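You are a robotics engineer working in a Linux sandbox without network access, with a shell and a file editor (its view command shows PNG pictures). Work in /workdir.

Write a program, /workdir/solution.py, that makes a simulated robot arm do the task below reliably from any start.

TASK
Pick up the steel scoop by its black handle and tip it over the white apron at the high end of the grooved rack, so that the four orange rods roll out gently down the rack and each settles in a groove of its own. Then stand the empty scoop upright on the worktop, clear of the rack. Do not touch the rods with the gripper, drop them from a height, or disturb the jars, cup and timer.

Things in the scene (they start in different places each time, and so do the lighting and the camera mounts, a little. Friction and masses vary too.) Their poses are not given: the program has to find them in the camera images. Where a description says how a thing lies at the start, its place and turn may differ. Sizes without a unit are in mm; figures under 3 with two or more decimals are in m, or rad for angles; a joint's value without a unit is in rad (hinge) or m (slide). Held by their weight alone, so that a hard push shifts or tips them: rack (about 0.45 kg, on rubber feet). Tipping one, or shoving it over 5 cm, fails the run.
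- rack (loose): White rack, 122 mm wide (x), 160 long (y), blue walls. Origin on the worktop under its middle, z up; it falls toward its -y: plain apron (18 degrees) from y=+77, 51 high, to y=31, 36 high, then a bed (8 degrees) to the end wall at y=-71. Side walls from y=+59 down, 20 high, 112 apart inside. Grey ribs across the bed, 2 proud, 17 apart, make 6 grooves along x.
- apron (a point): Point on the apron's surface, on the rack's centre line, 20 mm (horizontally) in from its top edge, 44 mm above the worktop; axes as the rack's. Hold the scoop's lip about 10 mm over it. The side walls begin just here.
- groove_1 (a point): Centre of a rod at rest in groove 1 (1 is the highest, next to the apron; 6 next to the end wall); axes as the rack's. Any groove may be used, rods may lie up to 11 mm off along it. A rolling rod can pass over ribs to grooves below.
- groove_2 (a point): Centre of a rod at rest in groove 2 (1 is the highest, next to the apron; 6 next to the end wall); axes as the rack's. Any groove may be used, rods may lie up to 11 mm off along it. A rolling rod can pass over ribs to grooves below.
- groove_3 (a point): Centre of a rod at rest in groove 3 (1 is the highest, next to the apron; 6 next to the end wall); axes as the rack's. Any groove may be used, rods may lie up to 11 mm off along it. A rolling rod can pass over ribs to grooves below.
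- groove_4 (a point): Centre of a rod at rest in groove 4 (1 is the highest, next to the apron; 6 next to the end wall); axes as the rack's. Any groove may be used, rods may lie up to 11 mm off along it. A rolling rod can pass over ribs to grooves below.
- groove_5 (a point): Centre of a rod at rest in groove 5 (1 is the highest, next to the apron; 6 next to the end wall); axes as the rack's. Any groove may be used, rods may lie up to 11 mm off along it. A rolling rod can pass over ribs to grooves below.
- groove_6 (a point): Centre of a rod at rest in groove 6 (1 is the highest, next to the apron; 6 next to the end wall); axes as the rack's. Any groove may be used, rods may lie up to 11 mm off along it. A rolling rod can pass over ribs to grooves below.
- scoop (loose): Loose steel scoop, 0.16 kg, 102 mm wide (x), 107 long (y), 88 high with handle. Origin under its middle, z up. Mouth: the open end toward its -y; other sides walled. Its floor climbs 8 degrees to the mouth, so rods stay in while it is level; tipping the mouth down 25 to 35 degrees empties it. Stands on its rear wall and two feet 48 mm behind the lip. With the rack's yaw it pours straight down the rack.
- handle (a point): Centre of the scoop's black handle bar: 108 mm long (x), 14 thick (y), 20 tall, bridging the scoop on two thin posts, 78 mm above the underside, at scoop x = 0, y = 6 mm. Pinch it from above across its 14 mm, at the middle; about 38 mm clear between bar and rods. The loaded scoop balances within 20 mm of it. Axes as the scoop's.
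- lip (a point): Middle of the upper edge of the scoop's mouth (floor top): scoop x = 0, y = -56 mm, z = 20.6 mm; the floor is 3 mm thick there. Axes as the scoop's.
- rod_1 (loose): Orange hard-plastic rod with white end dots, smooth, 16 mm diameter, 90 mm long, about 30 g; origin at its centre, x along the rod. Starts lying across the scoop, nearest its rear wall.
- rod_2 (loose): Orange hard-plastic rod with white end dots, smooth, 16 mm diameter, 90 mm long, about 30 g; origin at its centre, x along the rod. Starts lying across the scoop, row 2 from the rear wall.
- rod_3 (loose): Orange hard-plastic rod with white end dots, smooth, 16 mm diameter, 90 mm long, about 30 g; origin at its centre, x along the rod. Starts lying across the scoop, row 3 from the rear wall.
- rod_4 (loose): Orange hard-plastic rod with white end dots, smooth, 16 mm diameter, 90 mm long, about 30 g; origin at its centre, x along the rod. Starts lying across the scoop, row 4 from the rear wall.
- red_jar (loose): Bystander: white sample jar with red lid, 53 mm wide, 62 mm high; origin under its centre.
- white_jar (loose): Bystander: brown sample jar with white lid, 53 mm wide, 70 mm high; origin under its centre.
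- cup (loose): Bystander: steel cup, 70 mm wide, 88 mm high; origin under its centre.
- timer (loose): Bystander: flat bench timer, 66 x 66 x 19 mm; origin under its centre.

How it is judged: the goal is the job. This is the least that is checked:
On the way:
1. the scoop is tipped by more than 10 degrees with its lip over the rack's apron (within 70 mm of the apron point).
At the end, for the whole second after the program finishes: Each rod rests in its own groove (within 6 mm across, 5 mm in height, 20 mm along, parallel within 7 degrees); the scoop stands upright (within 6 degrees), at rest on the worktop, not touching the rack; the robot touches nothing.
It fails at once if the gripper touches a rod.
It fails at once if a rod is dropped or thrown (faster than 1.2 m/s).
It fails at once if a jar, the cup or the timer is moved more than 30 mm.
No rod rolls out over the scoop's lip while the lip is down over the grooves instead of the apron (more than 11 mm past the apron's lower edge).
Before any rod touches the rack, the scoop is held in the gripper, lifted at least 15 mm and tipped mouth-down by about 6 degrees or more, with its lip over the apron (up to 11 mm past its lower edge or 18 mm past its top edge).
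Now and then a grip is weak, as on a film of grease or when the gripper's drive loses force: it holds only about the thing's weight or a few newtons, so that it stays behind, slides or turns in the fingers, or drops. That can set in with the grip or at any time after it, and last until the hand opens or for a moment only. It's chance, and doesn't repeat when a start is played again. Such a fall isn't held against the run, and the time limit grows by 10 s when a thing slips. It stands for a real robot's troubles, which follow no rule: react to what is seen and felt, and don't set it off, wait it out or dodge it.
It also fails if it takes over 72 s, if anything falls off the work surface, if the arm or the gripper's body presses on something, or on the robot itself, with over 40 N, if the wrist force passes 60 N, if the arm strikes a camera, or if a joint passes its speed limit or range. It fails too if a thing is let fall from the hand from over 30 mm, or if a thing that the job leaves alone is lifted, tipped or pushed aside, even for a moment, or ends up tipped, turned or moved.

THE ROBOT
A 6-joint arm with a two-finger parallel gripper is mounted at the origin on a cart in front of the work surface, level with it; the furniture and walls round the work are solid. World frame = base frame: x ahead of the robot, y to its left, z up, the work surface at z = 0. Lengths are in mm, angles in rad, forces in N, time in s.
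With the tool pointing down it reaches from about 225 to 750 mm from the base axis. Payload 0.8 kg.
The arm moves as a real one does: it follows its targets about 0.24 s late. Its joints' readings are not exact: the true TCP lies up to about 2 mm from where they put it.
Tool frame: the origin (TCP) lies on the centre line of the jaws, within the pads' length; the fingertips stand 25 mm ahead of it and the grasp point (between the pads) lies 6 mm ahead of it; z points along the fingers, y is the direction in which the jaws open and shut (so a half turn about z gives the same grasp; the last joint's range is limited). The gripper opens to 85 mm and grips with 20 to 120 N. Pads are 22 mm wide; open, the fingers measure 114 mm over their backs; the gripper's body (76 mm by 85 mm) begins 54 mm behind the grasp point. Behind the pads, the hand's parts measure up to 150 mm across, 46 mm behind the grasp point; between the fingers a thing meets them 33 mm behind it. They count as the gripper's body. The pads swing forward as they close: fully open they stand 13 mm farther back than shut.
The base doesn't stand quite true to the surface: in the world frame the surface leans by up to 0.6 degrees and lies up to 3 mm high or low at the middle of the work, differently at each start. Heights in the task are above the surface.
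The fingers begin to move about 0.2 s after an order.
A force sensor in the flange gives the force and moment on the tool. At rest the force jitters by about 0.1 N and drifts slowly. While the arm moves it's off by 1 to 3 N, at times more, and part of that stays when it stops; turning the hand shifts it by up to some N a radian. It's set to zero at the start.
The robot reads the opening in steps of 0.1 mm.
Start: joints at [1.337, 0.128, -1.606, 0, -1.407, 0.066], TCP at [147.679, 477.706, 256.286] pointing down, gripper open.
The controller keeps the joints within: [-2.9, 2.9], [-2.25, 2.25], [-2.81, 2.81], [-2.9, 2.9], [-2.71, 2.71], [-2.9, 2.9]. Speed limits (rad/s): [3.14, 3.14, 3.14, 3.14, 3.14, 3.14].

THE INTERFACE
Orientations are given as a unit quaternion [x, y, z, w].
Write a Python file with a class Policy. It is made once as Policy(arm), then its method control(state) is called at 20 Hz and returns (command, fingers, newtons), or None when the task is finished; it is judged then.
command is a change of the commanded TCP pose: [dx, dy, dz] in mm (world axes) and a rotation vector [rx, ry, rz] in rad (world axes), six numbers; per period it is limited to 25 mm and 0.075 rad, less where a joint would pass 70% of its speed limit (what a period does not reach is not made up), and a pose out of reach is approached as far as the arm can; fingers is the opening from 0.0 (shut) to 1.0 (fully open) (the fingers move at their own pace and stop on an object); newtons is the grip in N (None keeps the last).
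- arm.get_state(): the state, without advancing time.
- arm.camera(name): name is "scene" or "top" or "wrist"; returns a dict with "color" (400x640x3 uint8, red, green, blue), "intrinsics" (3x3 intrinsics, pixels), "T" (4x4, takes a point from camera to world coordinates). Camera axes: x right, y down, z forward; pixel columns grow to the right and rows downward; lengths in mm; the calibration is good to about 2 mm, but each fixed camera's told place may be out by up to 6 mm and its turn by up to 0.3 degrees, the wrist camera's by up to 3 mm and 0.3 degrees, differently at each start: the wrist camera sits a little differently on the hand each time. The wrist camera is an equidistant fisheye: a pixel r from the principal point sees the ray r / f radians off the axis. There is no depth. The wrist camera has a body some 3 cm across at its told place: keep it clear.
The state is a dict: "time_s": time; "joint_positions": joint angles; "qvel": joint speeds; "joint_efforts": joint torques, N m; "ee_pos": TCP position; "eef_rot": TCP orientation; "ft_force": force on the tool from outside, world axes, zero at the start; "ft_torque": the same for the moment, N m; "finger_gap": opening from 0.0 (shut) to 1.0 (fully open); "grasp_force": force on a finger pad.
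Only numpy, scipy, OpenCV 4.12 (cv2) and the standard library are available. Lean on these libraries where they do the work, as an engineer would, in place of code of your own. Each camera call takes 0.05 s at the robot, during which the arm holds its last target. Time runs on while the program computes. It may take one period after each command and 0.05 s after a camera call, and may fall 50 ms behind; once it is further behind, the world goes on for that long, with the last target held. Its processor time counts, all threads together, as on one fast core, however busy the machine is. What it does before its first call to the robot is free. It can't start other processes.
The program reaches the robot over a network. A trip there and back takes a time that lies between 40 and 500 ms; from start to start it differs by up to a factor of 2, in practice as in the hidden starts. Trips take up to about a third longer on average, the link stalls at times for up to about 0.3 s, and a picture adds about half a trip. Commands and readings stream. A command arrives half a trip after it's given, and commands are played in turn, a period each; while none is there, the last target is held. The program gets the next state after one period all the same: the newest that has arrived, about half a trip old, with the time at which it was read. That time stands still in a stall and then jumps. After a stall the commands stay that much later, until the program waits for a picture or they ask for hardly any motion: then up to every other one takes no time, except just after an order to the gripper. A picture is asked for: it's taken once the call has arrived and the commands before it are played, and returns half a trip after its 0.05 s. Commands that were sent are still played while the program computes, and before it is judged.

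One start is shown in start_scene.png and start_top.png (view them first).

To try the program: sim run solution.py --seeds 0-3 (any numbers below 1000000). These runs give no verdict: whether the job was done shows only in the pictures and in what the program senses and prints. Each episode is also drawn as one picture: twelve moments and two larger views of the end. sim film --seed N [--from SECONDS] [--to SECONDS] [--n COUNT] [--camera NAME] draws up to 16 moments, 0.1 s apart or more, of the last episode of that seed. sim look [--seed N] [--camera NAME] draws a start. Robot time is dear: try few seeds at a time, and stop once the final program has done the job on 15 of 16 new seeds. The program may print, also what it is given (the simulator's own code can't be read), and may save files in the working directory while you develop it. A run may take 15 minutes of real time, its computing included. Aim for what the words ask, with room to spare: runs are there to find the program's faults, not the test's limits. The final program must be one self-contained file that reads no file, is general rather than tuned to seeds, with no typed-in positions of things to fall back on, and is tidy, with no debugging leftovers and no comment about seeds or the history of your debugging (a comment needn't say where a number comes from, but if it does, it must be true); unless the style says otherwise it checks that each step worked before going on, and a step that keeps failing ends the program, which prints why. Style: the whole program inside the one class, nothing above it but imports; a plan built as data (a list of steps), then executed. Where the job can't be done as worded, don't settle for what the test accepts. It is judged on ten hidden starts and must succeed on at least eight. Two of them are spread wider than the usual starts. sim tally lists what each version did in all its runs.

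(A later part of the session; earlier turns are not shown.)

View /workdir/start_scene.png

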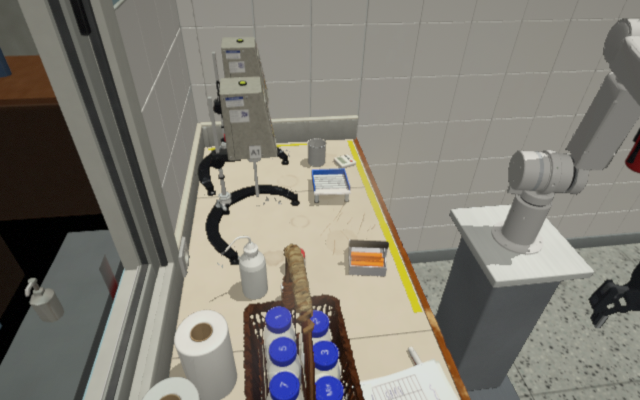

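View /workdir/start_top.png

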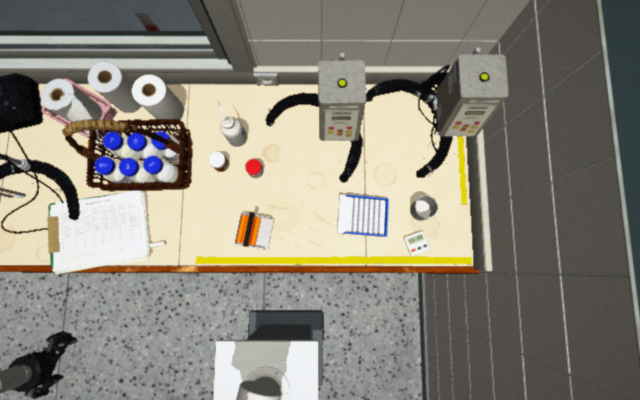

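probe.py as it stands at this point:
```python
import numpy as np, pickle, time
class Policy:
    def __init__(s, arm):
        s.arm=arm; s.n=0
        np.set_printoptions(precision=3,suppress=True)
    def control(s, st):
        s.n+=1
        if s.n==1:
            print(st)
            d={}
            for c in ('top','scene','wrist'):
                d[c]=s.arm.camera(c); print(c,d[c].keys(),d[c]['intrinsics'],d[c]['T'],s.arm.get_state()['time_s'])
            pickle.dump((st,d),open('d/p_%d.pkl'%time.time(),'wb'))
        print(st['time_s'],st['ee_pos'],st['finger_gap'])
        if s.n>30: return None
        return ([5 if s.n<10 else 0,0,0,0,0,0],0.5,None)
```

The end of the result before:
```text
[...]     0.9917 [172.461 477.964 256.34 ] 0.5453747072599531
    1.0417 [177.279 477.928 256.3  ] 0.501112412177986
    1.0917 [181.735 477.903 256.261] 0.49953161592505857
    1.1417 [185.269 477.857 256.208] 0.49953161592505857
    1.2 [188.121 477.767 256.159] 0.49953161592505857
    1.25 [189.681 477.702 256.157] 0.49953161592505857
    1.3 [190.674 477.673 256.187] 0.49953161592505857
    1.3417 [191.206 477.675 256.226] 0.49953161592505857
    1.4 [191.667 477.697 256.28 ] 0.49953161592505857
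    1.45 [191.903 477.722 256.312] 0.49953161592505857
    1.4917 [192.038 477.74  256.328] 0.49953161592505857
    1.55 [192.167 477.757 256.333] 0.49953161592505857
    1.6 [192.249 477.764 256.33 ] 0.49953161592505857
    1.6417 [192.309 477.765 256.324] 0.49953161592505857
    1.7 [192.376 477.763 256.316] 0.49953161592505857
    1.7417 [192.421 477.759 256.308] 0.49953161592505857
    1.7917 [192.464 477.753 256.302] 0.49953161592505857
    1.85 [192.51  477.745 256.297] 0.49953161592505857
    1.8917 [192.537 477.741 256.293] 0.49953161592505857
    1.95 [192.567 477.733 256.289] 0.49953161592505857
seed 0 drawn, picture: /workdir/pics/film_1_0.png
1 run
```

```bash
cd /workdir; cat > t.py <<'E'
import pickle,glob,numpy as np,cv2
np.set_printoptions(precision=1,suppress=True)
st,d=pickle.load(open(glob.glob('d/p_*')[0],'rb'))
def ray(c,u,v):
    K=d[c]['intrinsics'];T=d[c]['T'];r=T[:3,:3]@np.array([(u-K[0,2])/K[0,0],(v-K[1,2])/K[1,1],1]);return T[:3,3],r/np.linalg.norm(r)
def tri(a,b):
    A=0;B=0
    for o,r in (ray('top',*a),ray('scene',*b)):
        P=np.eye(3)-np.outer(r,r);A=A+P;B=B+P@o
    return np.linalg.solve(A,B)
def pl(u,v,z=0):
    o,r=ray('top',u,v);return o+r*(z-o[2])/r[2]
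print('knob',tri((343,83),(242,83)),'top front',tri((320,101),(262,91)),'bottom front',tri((321,139),(276,154)))
print('knob2',tri((485,77),(239,40)))
print('bottle',tri((231,124),(250,247)))
print('foot',pl(345,178,20),pl(421,174,20),pl(270,122,20))
print('edge',pl(200,266),pl(470,266),'basket',pl(190,187,100),pl(190,125,100),'clip',pl(150,262),pl(165,243),pl(145,193))
print('scoop',pl(254,229,20),'rack',pl(363,215,30),'jars',pl(254,168,60),pl(218,160,70))
cv2.imwrite('m.png',np.vstack([cv2.resize(d['top']['color'][100:290,180:480,::-1],None,fx=4,fy=4,interpolation=cv2.INTER_CUBIC),cv2.resize(d['scene']['color'][110:300,170:470,::-1],None,fx=4,fy=4,interpolation=cv2.INTER_CUBIC)]))
E
python3 t.py
```

View /workdir/m.png

```text
knob [ 781.5 -188.   471.9] top front [ 737.4 -134.7  468.9] bottom front [ 712.2 -136.7  282.6]
knob2 [ 782.6 -501.7  489.9]
bottle [795.2 125.5 194.9]
foot [ 682.7 -220.2   20. ] [ 696.6 -471.3   20. ] [875.7  31.8  20. ]
edge [395.3 249.4   0. ] [ 397.6 -622.3    0. ] basket [636.  264.4 100. ] [836.7 275.6 100. ] clip [407.7 412.2   0. ] [469.  367.6   0. ] [634.6 445.3   0. ]
scoop [513.6  75.1  20. ] rack [ 558.7 -276.8   30. ] jars [706.4  74.5  60. ] [730.1 189.1  70. ]
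```

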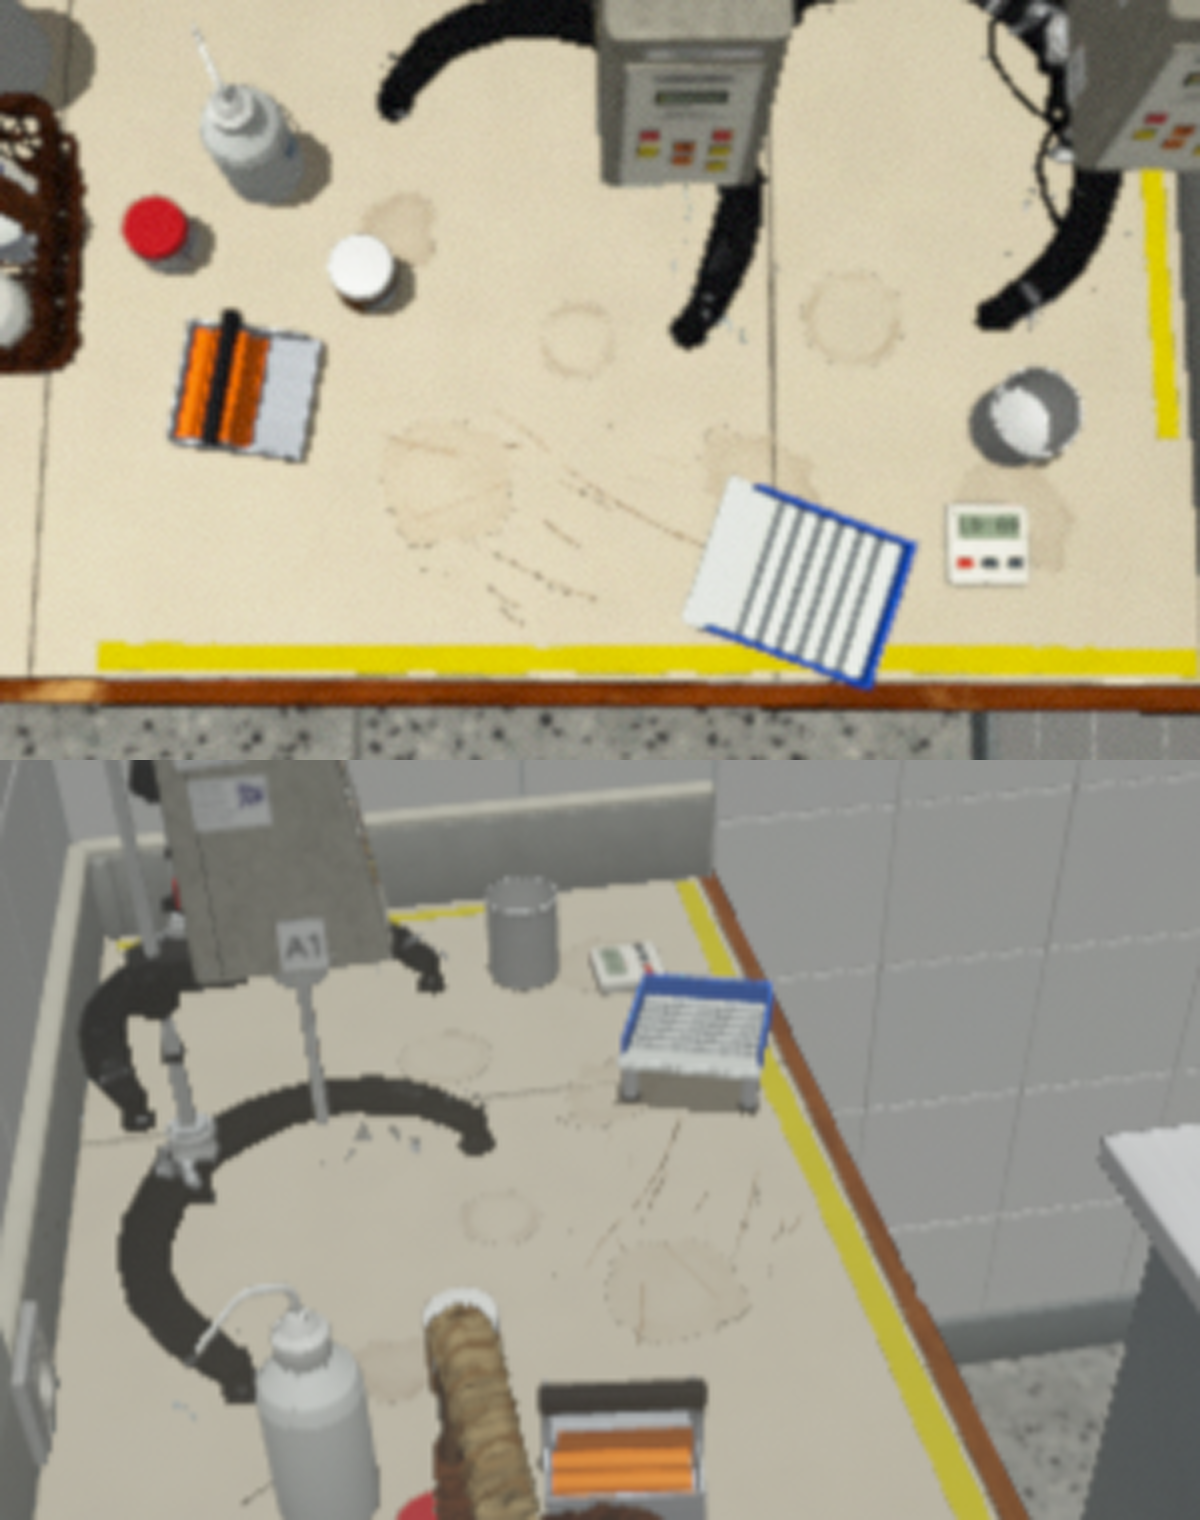

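```bash
cd /workdir; cat > probe.py <<'E'
import numpy as np, pickle, time, cv2
from scipy.spatial.transform import Rotation as Rot
class Policy:
    def __init__(s, arm):
        s.arm=arm; s.g=None; s.log=[]; s.f=1.0
        np.set_printoptions(precision=2,suppress=True)
    def control(s, st):
        s.st=st
        if s.g is None:
            s.p=np.array(st['ee_pos']); s.R=Rot.from_quat(st['eef_rot']); s.g=s.run()
        return next(s.g,None)
    def move(s,p,yaw,v=350):
        R=Rot.from_euler('z',yaw)*Rot.from_euler('x',np.pi)
        dp=np.array(p)-s.p; dr=(R*s.R.inv()).as_rotvec()
        n=int(max(np.linalg.norm(dp)/v*1.5,np.linalg.norm(dr)*1.5,.4)*20)
        u=np.linspace(0,1,n+1); u=np.diff(u*u*(3-2*u))
        for k in u: yield (np.r_[dp*k,dr*k],s.f,40)
        s.p=np.array(p,float); s.R=R
        for k in range(14): yield (np.zeros(6),s.f,40)
        print(s.st['time_s'],s.p,s.st['ee_pos']-s.p,s.st['joint_positions'],s.st['ft_force'])
    def snap(s,c):
        d=s.arm.camera(c); s.log.append((c,d,s.st)); return d
    def run(s):
        d=s.snap('top'); s.snap('scene')
        hsv=cv2.cvtColor(d['color'],cv2.COLOR_RGB2HSV)
        v,u=np.mgrid[:400,:640]; K=d['intrinsics'];T=d['T']
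        r=np.stack([(u-K[0,2])/K[0,0],(v-K[1,2])/K[1,1],np.ones_like(u)],-1)@T[:3,:3].T
        P=T[:3,3]+r*((30-T[2,3])/r[...,2:])
        roi=(P[...,0]>425)&(P[...,0]<660)&(P[...,1]<250)&(P[...,1]>-450)
        o=roi&(hsv[...,0]>6)&(hsv[...,0]<18)&(hsv[...,1]>190)&(hsv[...,2]>130)
        b=roi&(hsv[...,0]>100)&(hsv[...,0]<125)&(hsv[...,1]>120)
        so=np.median(P[o],0); rb=P[b].mean(0); print(so,rb)
        yield from s.move([so[0]-40,so[1],200],0); s.snap('wrist')
        yield from s.move([rb[0]-50,rb[1]+30,180],0); s.snap('wrist')
        yield from s.move([rb[0]-50,rb[1]+30,110],0); s.snap('wrist')
        yield from s.move([rb[0]-30,rb[1]+110,140],0); s.snap('wrist')
        yield from s.move([so[0]-30,so[1],150],0); s.snap('wrist')
        yield from s.move([so[0],so[1],125],0); s.snap('wrist')
        pickle.dump(s.log,open('d/q_%d.pkl'%time.time(),'wb'))
E
sim run probe.py --seeds 1-2; cat > show.py <<'E'
import pickle,glob,numpy as np,cv2,sys
L=pickle.load(open(sys.argv[1],'rb'))
ims=[d['color'][...,::-1] for c,d,*_ in L if c=='wrist']
if len(ims)%2: ims.append(ims[-1]*0)
cv2.imwrite('m.png',cv2.resize(np.vstack([np.hstack(ims[i:i+2]) for i in range(0,len(ims),2)]),None,fx=1.4,fy=1.4,interpolation=cv2.INTER_CUBIC))
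E
python3 show.py $(ls d/q_*|head -1)
```

View /workdir/m.png

```text
seed 1: ran (12.91 s)
  peaks (forces smoothed over 0.04 s; joint_speed as a share of its limit): {'wrist_N': 1.13, 'joint_speed': 0.25}
  printed:
    [536.08 105.58  30.  ] [ 490.31 -291.94   30.  ]
    3.125 [496.08 105.58 200.  ] [-0.25  0.47  0.14] [ 0.28  0.18 -1.67 -0.   -1.29  0.27] [-4.45  0.7   0.29]
    5.5417 [ 440.31 -261.94  180.  ] [0.32 0.5  0.12] [-0.47  0.21 -1.68 -0.   -1.25 -0.47] [-3.45  0.71  0.62]
    6.8167 [ 440.31 -261.94  110.  ] [ 0.22 -0.14  0.75] [-0.47  0.29 -1.76 -0.   -1.1  -0.47] [-3.53  0.75  0.02]
    8.0833 [ 460.31 -181.94  140.  ] [-0.19 -0.71 -0.38] [-0.31  0.21 -1.78  0.   -1.15 -0.31] [-3.59 -0.13  0.57]
    10.15 [506.08 105.58 150.  ] [-0.01 -0.8   0.05] [ 0.27  0.25 -1.7  -0.   -1.19  0.27] [-3.69 -0.1   0.19]
    11.4167 [536.08 105.58 125.  ] [-0.11  0.01  0.37] [ 0.25  0.35 -1.64 -0.   -1.15  0.25] [-3.85 -0.07 -0.07]
seed 2: ran (12.67 s)
  peaks (forces smoothed over 0.04 s; joint_speed as a share of its limit): {'wrist_N': 1.12, 'joint_speed': 0.25}
  printed:
    [493.36 143.68  30.  ] [ 488.21 -269.5    30.  ]
    2.8833 [453.36 143.68 200.  ] [-0.25  0.41  0.12] [ 0.38  0.1  -1.77 -0.   -1.28  0.38] [-1.34 -0.56  0.05]
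    5.325 [ 438.21 -239.5   180.  ] [0.23 0.41 0.13] [-0.43  0.18 -1.72 -0.   -1.24 -0.43] [-1.21 -0.87  0.21]
    6.5667 [ 438.21 -239.5   110.  ] [ 0.22 -0.09  0.68] [-0.43  0.25 -1.8  -0.   -1.09 -0.43] [-1.64 -1.14 -0.22]
    7.8 [ 458.21 -159.5   140.  ] [-0.19 -0.71 -0.32] [-0.27  0.18 -1.81 -0.   -1.15 -0.27] [-1.59 -1.19 -0.57]
    9.9333 [463.36 143.68 150.  ] [ 0.05 -0.61  0.02] [ 0.37  0.17 -1.8  -0.   -1.17  0.37] [-1.49 -1.44 -0.57]
    11.2 [493.36 143.68 125.  ] [-0.1   0.03  0.33] [ 0.35  0.27 -1.74 -0.   -1.13  0.35] [-1.16 -1.05  0.38]
seed 1 drawn, picture: /workdir/pics/film_3_1.png
seed 2 drawn, picture: /workdir/pics/film_3_2.png
2 run
```

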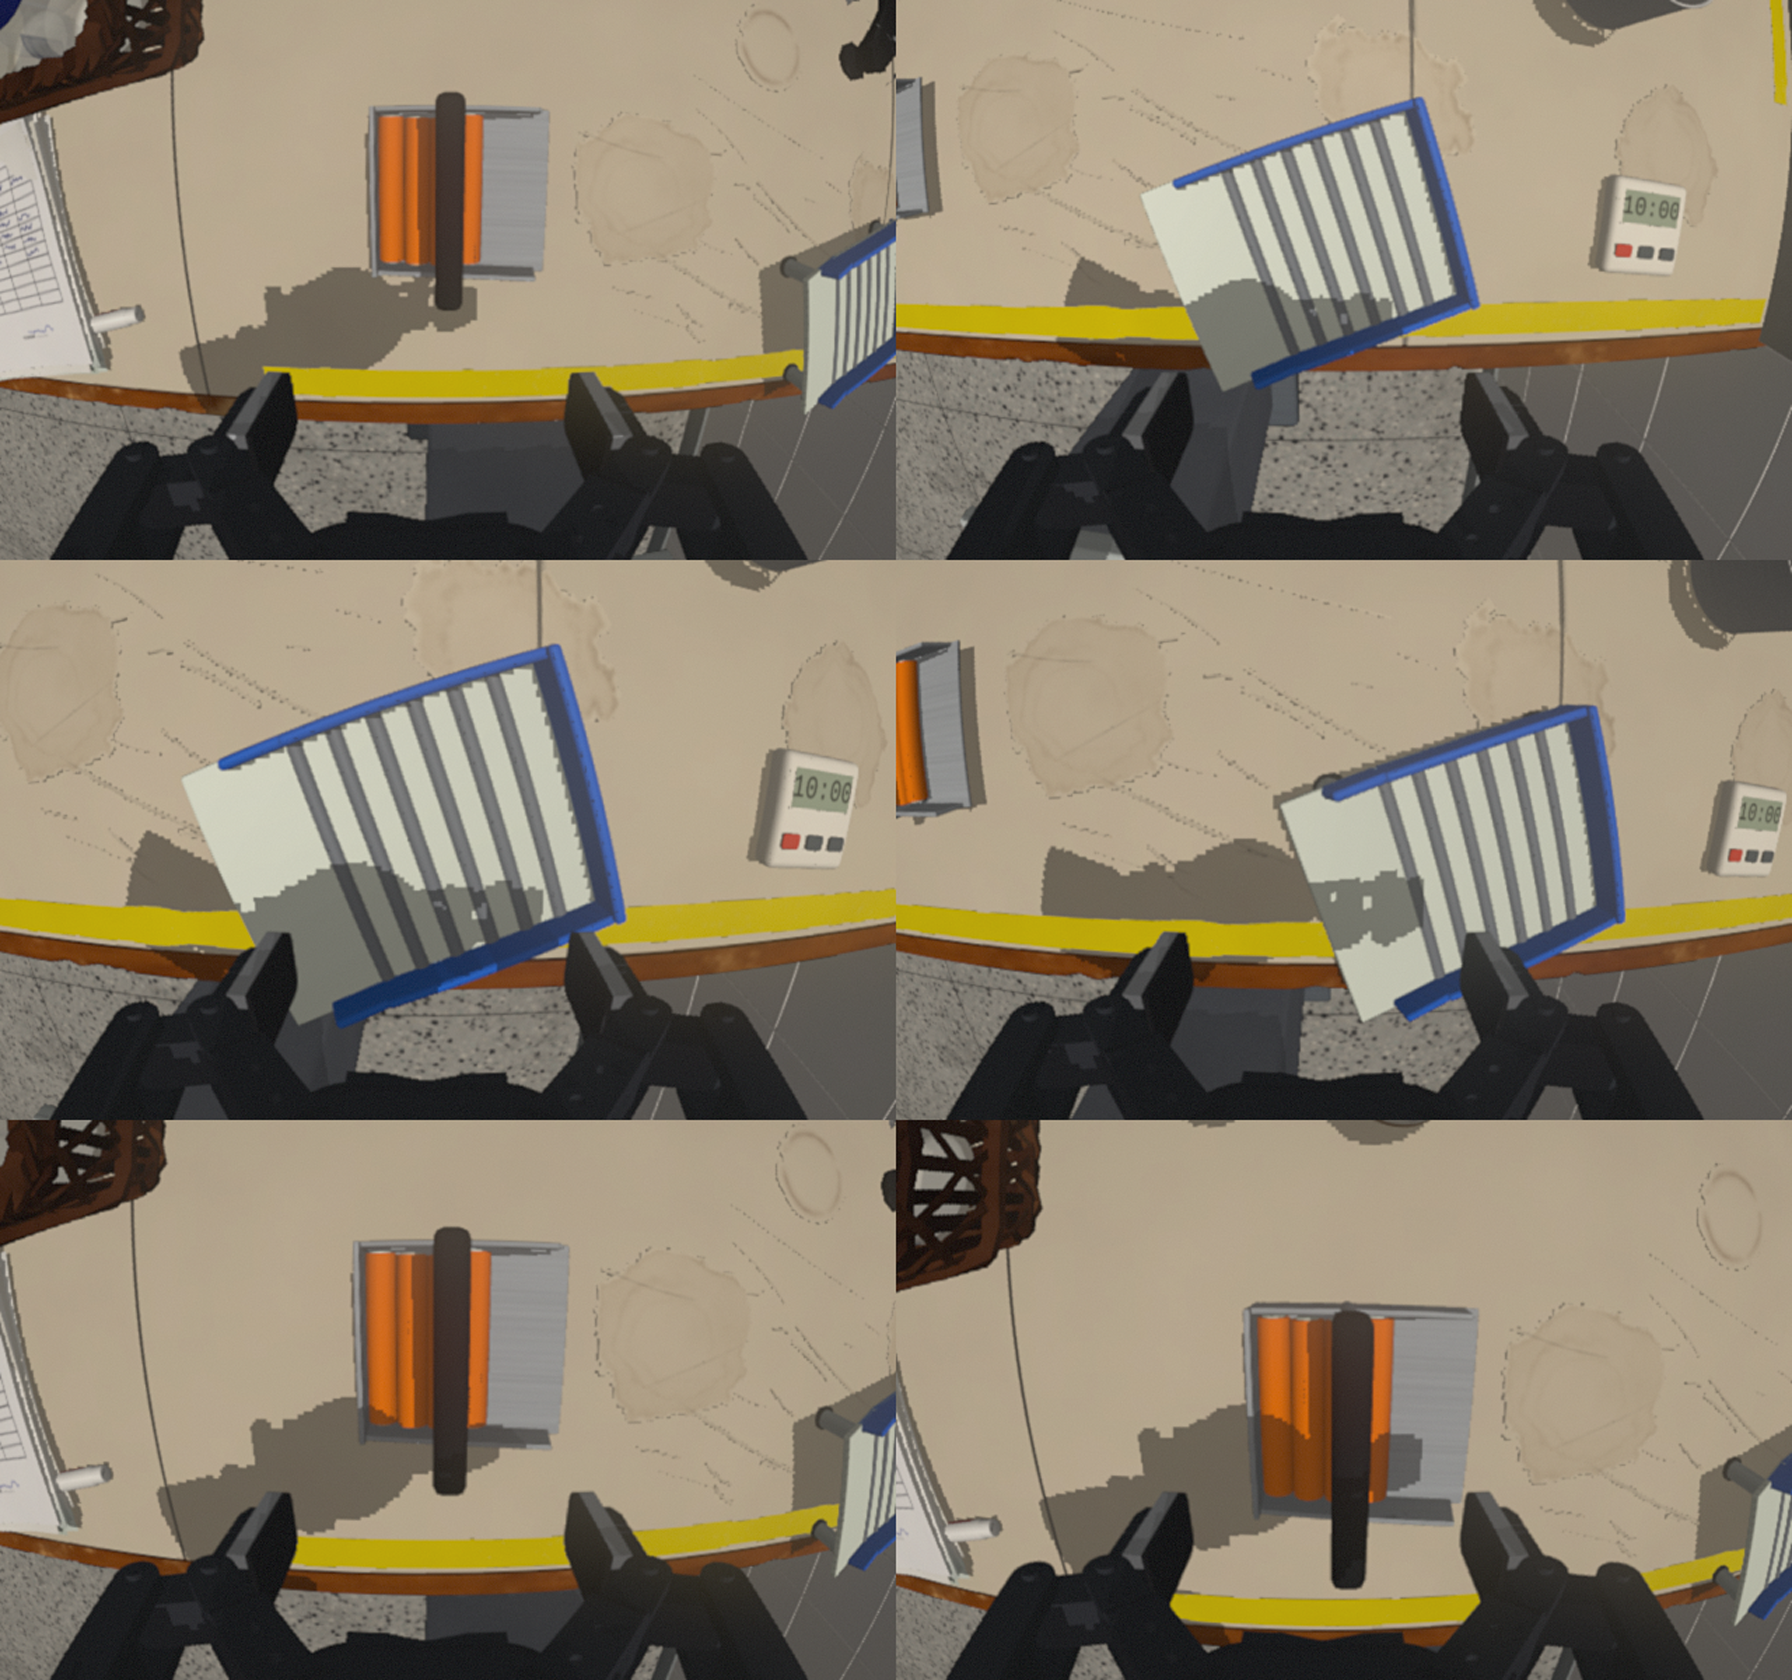

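```bash
cd /workdir; cat > t.py <<'E'
import pickle,glob,numpy as np,cv2
fs=sorted(glob.glob('d/q_*'));print(fs)
L=pickle.load(open(fs[0],'rb'));L2=pickle.load(open(fs[1],'rb'))
def z(d,x,y,w,h): return cv2.resize(d['color'][y:y+h,x:x+w,::-1],(800,int(800*h/w)),interpolation=cv2.INTER_CUBIC)
a=np.hstack([z(L[6][1],220,60,220,220),z(L2[6][1],220,60,220,220)])
b=np.hstack([z(L[5][1],0,40,160,160),z(L[6][1],480,190,160,160)])
c=np.hstack([z(L[1][1],320,220,80,60),z(L2[1][1],320,220,80,60)])
cv2.imwrite('m.png',np.vstack([a,b,c]))
E
python3 t.py
```

View /workdir/m.png

```text
['d/q_1799215423.pkl', 'd/q_1799215424.pkl']
```

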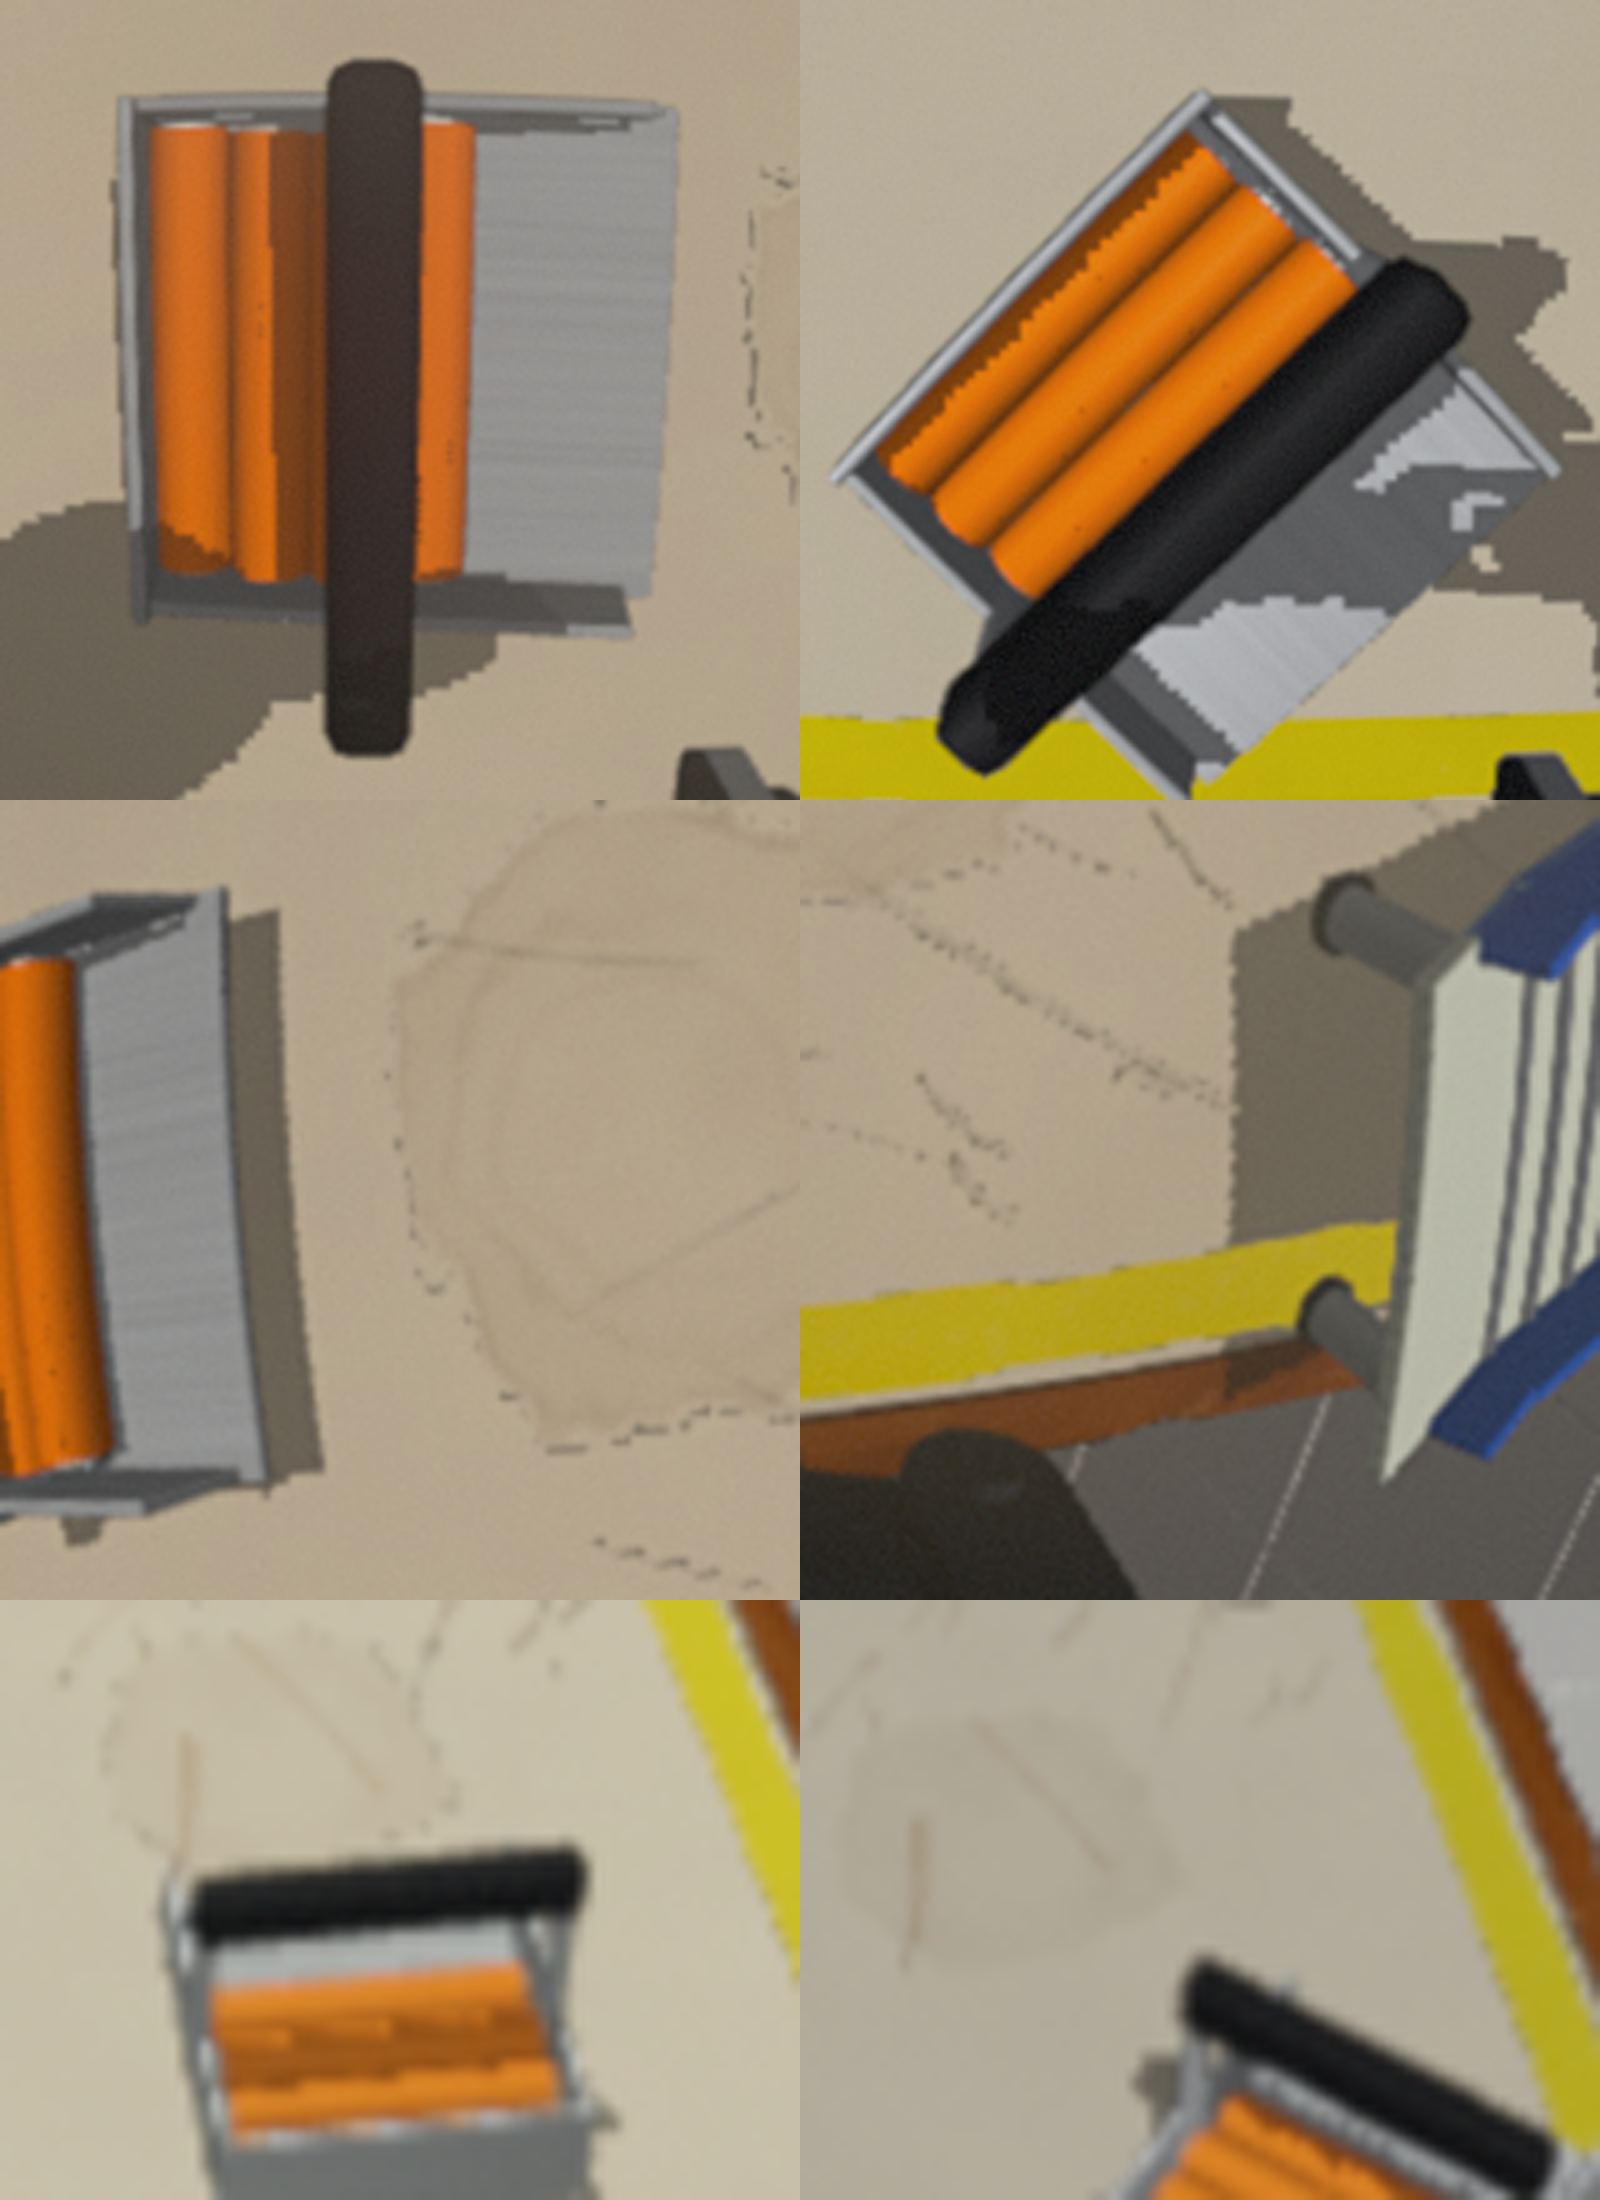

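```bash
cd /workdir; cat > vis.py <<'E'
import numpy as np, cv2
from scipy.spatial.transform import Rotation as Rot
from scipy.optimize import least_squares
def project(cam,P):
    T=cam['T'];K=cam['intrinsics'];q=(P-T[:3,3])@T[:3,:3]
    r=np.hypot(q[...,0],q[...,1])+1e-9
    s=np.arctan2(r,q[...,2])/r if cam['fish'] else 1/q[...,2]
    return q[...,:2]*s[...,None]*K[0,0]+K[:2,2]
def feats(cam):
    f=cv2.GaussianBlur(cam['color'].astype(np.float32),(0,0),0.6)
    r,g,b=cv2.split(f); s=r+g+b+15
    c=(b-r)/s
    cam['f']={'blue':np.clip(c,0,.25)*2,'steel':np.clip(c,-.13,.03)*5,'dark':-np.log(np.maximum(r,np.maximum(g,b))+25)*.6,}
    cam['f']['rib']=cam['f']['dark']
def prism(x0,x1,yz): return np.array([(x,y,z) for x in (x0,x1) for y,z in yz],float)
def surf(y): return np.interp(y,[-80,31,77],[36-111*.1405,36,51])
RP=dict(ew=-77.,eh=46.,ex=61.,wy=59.,wh=20.,ry=31.,rw=2.5,wx=61.,rp=16.83,ey=-71.)
def rack(p=RP):
    P=[]
    for s in(-1,1):
        for a,b in((p['wy'],31),(31,-71)):
            P.append(('blue',prism(56*s,p['wx']*s,[(a,surf(a)),(a,surf(a)+p['wh']),(b,surf(b)),(b,surf(b)+p['wh'])])))
    P.append(('blue',prism(-p['ex'],p['ex'],[(p['ey'],21.7),(p['ew'],21),(p['ey'],p['eh']),(p['ew'],p['eh'])])))
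    for k in range(6):
        y=p['ry']-k*p['rp'];w=p['rw']
        P.append(('rib',prism(-56,56,[(y-w,surf(y-w)),(y+w,surf(y+w)),(y,surf(y)+2)])))
    return P
SP=dict(ry=51.,rh=32.,rx=51.,fy=-50.,fh=40.,sh=30.,hr=4.,hx=54.,hw=7.)
def scoop(p=SP):
    r=p['hr']
    d=np.array([(a,b,c) for a in(0,1,2) for b in(0,1,2) for c in(0,1,2) if a+b+c==2 or a==b==c==1],float);d/=np.linalg.norm(d,axis=1)[:,None]
    h=np.array([(np.array([p['hx'],p['hw'],10])-r+r*v)*(a,b,c) for v in d for a in(-1,1) for b in(-1,1) for c in(-1,1)])+(0,6,78)
    P=[('dark',h),('steel',prism(-51,51,[(-56,20.6),(-56,17.6),(48,6),(48,3)])),
       ('steel',prism(-p['rx'],p['rx'],[(p['ry'],0),(p['ry'],p['rh']),(48,0),(48,p['rh'])]))]
    for s in(-1,1): P.append(('steel',prism(48*s,51*s,[(48,3),(48,p['sh']),(p['fy'],p['fh']),(p['fy'],18)])))
    return P
def outline(cam,parts,R,t,step=4.):
    eye=R.inv().apply(cam['T'][:3,3]-t); w=-eye/np.linalg.norm(eye); u=np.cross(w,[0,1,0]);u/=np.linalg.norm(u);B=np.array([u,np.cross(w,u),w])
    def flat(V):
        q=(V-eye)@B.T;return (300*q[:,:2]/q[:,2:]).astype(np.float32)
    hulls=[cv2.convexHull(flat(V),returnPoints=False)[:,0] for _,V in parts]
    out=[]
    for i,((k,V),h) in enumerate(zip(parts,hulls)):
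        for a,b in zip(h,np.roll(h,-1)):
            L=np.linalg.norm(V[a]-V[b])
            if L<5: continue
            n=max(int(L/step),3)
            for s in (np.arange(n)+.5)/n: out.append((i,a,b,s))
    idx=np.array(out); X=pts(parts,idx); q=flat(X); keep=np.ones(len(X),bool)
    for j,((k,V),h) in enumerate(zip(parts,hulls)):
        if k=='rib':continue
        H=flat(V)[h];e=np.roll(H,-1,0)-H;e/=np.linalg.norm(e,axis=1)[:,None]+1e-9
        dd=(e[:,0]*(q[:,None,1]-H[:,1])-e[:,1]*(q[:,None,0]-H[:,0])).min(1)
        kind=np.array([parts[int(i)][0] for i in idx[:,0]])
        keep&=~((dd>-.7)&(idx[:,0]!=j)&(kind!='dark'))
    return idx[keep]
def pts(parts,idx,ds=0):
    return np.array([parts[int(i)][1][int(a)]*(1-s-ds)+parts[int(i)][1][int(b)]*(s+ds) for i,a,b,s in idx])
def measure(cam,parts,R,t,W):
    idx=outline(cam,parts,R,t)
    uv=project(cam,R.apply(pts(parts,idx))+t);d=project(cam,R.apply(pts(parts,idx,.01))+t)-uv
    n=np.c_[d[:,1],-d[:,0]];n/=np.linalg.norm(n,axis=1)[:,None]
    s=np.arange(-W-1,W+1.1,.5);g=(uv[:,None]+n[:,None]*s[:,None]).astype(np.float32)
    kind=np.array([parts[int(i)][0] for i in idx[:,0]]);prof=np.zeros(g.shape[:2])
    for k in set(kind): prof[kind==k]=cv2.remap(cam['f'][k],g[kind==k][...,0],g[kind==k][...,1],cv2.INTER_LINEAR,borderMode=cv2.BORDER_REPLICATE)
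    e=prof[:,:-4]-prof[:,4:];s=s[2:-2]
    j=np.clip((e*(1-.4*(s/W)**2)).argmax(1),1,len(s)-2);r=np.arange(len(j))
    a,b,c=e[r,j-1],e[r,j],e[r,j+1]
    off=s[j]+.5*np.clip((a-c)/(2*np.minimum(a-2*b+c,-1e-6)),-1,1)
    ok=b>.1
    return idx[ok],(uv+n*off[:,None])[ok],n[ok],ok.mean()
def fit(cam,parts,x,Ws=(16,10,6,3,3),free=(0,1,2,5)):
    x=np.array(x,float);free=list(free)
    for W in Ws:
        idx,m,n,fr=measure(cam,parts,Rot.from_euler('xyz',x[3:]),x[:3],W);X=pts(parts,idx)
        def res(v):
            y=x.copy();y[free]=v
            return ((project(cam,Rot.from_euler('xyz',y[3:]).apply(X)+y[:3])-m)*n).sum(1)
        r=least_squares(res,x[free],loss='cauchy',f_scale=W/5,x_scale=np.array([1,1,1,.01,.01,.01])[free]);x[free]=r.x
    return x,fr*np.mean(abs(r.fun)<1),np.median(abs(r.fun))
def draw(cam,parts,x,sc=3):
    R=Rot.from_euler('xyz',x[3:]);uv=project(cam,R.apply(pts(parts,outline(cam,parts,R,x[:3])))+x[:3])
    im=cv2.resize(cam['color'][...,::-1],None,fx=sc,fy=sc,interpolation=cv2.INTER_CUBIC)
    for p in uv: cv2.circle(im,tuple(np.round((p+.5)*sc-.5).astype(int)),1,(0,255,0),-1)
    c=((uv.min(0)+uv.max(0))/2*sc).astype(int)
    return cv2.getRectSubPix(im,(900,800),(float(c[0]),float(c[1])))
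def coarse(cam,layers,step=4.):
    xs=np.arange(200,800,step);ys=np.arange(-750,750,step)
    X,Y=np.meshgrid(xs,ys,indexing='ij')
    f=cam['color'].astype(np.float32);r,g,b=cv2.split(f);s=r+g+b+15
    F={'blue':np.clip((b-r)/s*5,0,1),'orange':np.clip(((r-g)/s-.1)*8,0,1)*np.clip(((g-b)/s-.08)*10,0,1)*np.clip((r-90)/40,0,1),'dark':np.clip((110-f.max(2))/60,0,1),
       'steel':np.clip(((b-r)/s+.035)*30,0,1)}
    maps=[]
    for k,z,_ in layers:
        uv=project(cam,np.stack([X,Y,X*0+z],-1)).astype(np.float32);maps.append(cv2.remap(F[k],uv[...,0],uv[...,1],cv2.INTER_LINEAR))
    a=np.arange(-26,27)*step;A,B=np.meshgrid(a,a,indexing='ij');best=(-1e9,)
    for yaw in np.radians(np.arange(-180,180,5)):
        x=A*np.cos(yaw)+B*np.sin(yaw);y=-A*np.sin(yaw)+B*np.cos(yaw);S=0
        for M,(k,z,rects) in zip(maps,layers):
            ker=0
            for hx,y0,y1,w in rects:
                ker=ker+w*np.clip((hx-abs(x))/step+.5,0,1)*np.clip(np.minimum(y-y0,y1-y)/step+.5,0,1)
            S=S+cv2.filter2D(M,-1,(ker/np.maximum(ker,0).sum()).astype(np.float32))
        i=np.unravel_index(S.argmax(),S.shape)
        if S[i]>best[0]:best=(S[i],X[i],Y[i],yaw)
    return best
RL=[('blue',44,[(63,-79,59,1),(53,-68,59,-1.25)])]
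SL=[('orange',20,[(45,-16,48,1.5),(57,-40,60,-.5)]),('dark',84,[(54,-1,13,1),(62,-13,25,-.35)]),('steel',20,[(48,-54,-20,1)])]
E
cat > t.py <<'E'
import pickle,glob,time
from vis import *
np.set_printoptions(precision=3,suppress=True)
ims=[];D={'r':[],'s':[]}
for f in sorted(glob.glob('d/q_*')):
    L=pickle.load(open(f,'rb'))
    for c,d,_ in L: d['fish']=c=='wrist';feats(d)
    t=time.time();r=coarse(L[0][1],RL);s=coarse(L[0][1],SL);print(r,s,time.time()-t)
    for n,o,M,ks in(('r',r,rack(),(3,4,5)),('s',s,scoop(),(2,6,7))):
        x=[o[1],o[2],0,0,0,o[3]]
        for k in ks:
            t=time.time();x,q,m=fit(L[k][1],M,x);print(n,k,x,q,m,time.time()-t);D[n].append((f,L[k][1],x))
            if k in(4,6):ims.append(draw(L[k][1],M,x))
pickle.dump(D,open('d/D.pkl','wb'))
cv2.imwrite('m.png',np.vstack([np.hstack(ims[i:i+2]) for i in range(0,len(ims),2)]))
E
python3 t.py
```

View /workdir/m.png

```text
(np.float32(0.5628473), np.float64(452.0), np.float64(-246.0), np.float64(0.3490658503988659)) (np.float32(2.448024), np.float64(536.0), np.float64(98.0), np.float64(0.0)) 1.8892862796783447
r 3 [ 455.509 -252.967    4.42     0.       0.       0.319] 0.625925925925926 0.579590138727243 0.25838351249694824
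r 4 [ 455.509 -253.413    3.655    0.       0.       0.318] 0.5555555555555555 0.5797843429220113 0.25110387802124023
r 5 [ 456.453 -253.275    1.491    0.       0.       0.32 ] 0.5357142857142857 0.6122390287206935 0.28856992721557617
s 2 [538.239  93.138   2.183   0.      0.     -0.005] 0.9115646258503401 0.32853598346743956 0.12585139274597168
s 6 [538.393  92.763   2.015   0.      0.     -0.004] 0.861111111111111 0.43974519688888253 0.11703896522521973
s 7 [537.533  92.435   1.479   0.      0.     -0.009] 0.7605633802816901 0.5127229782968773 0.12364721298217773
(np.float32(0.5746575), np.float64(480.0), np.float64(-218.0), np.float64(-0.2617993877991494)) (np.float32(2.380826), np.float64(484.0), np.float64(130.0), np.float64(-0.7853981633974483)) 1.7586596012115479
r 3 [ 471.621 -218.659    0.646    0.       0.      -0.283] 0.5711645101663586 0.4673101892612471 0.20133590698242188
r 4 [ 471.486 -218.809   -0.107    0.       0.      -0.283] 0.5598526703499079 0.5460816106485791 0.18523263931274414
r 5 [ 471.695 -219.45    -2.275    0.       0.      -0.285] 0.5580110497237568 0.6346138624049833 0.20981097221374512
s 2 [475.721 129.67    1.507   0.      0.     -0.781] 0.8 0.30036381076810237 0.10645747184753418
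s 6 [475.689 129.575   1.262   0.      0.     -0.782] 0.7710843373493976 0.4788022920251256 0.09505867958068848
s 7 [475.123 129.554   0.541   0.      0.     -0.778] 0.6993006993006994 0.5269449917208258 0.10358953475952148
```

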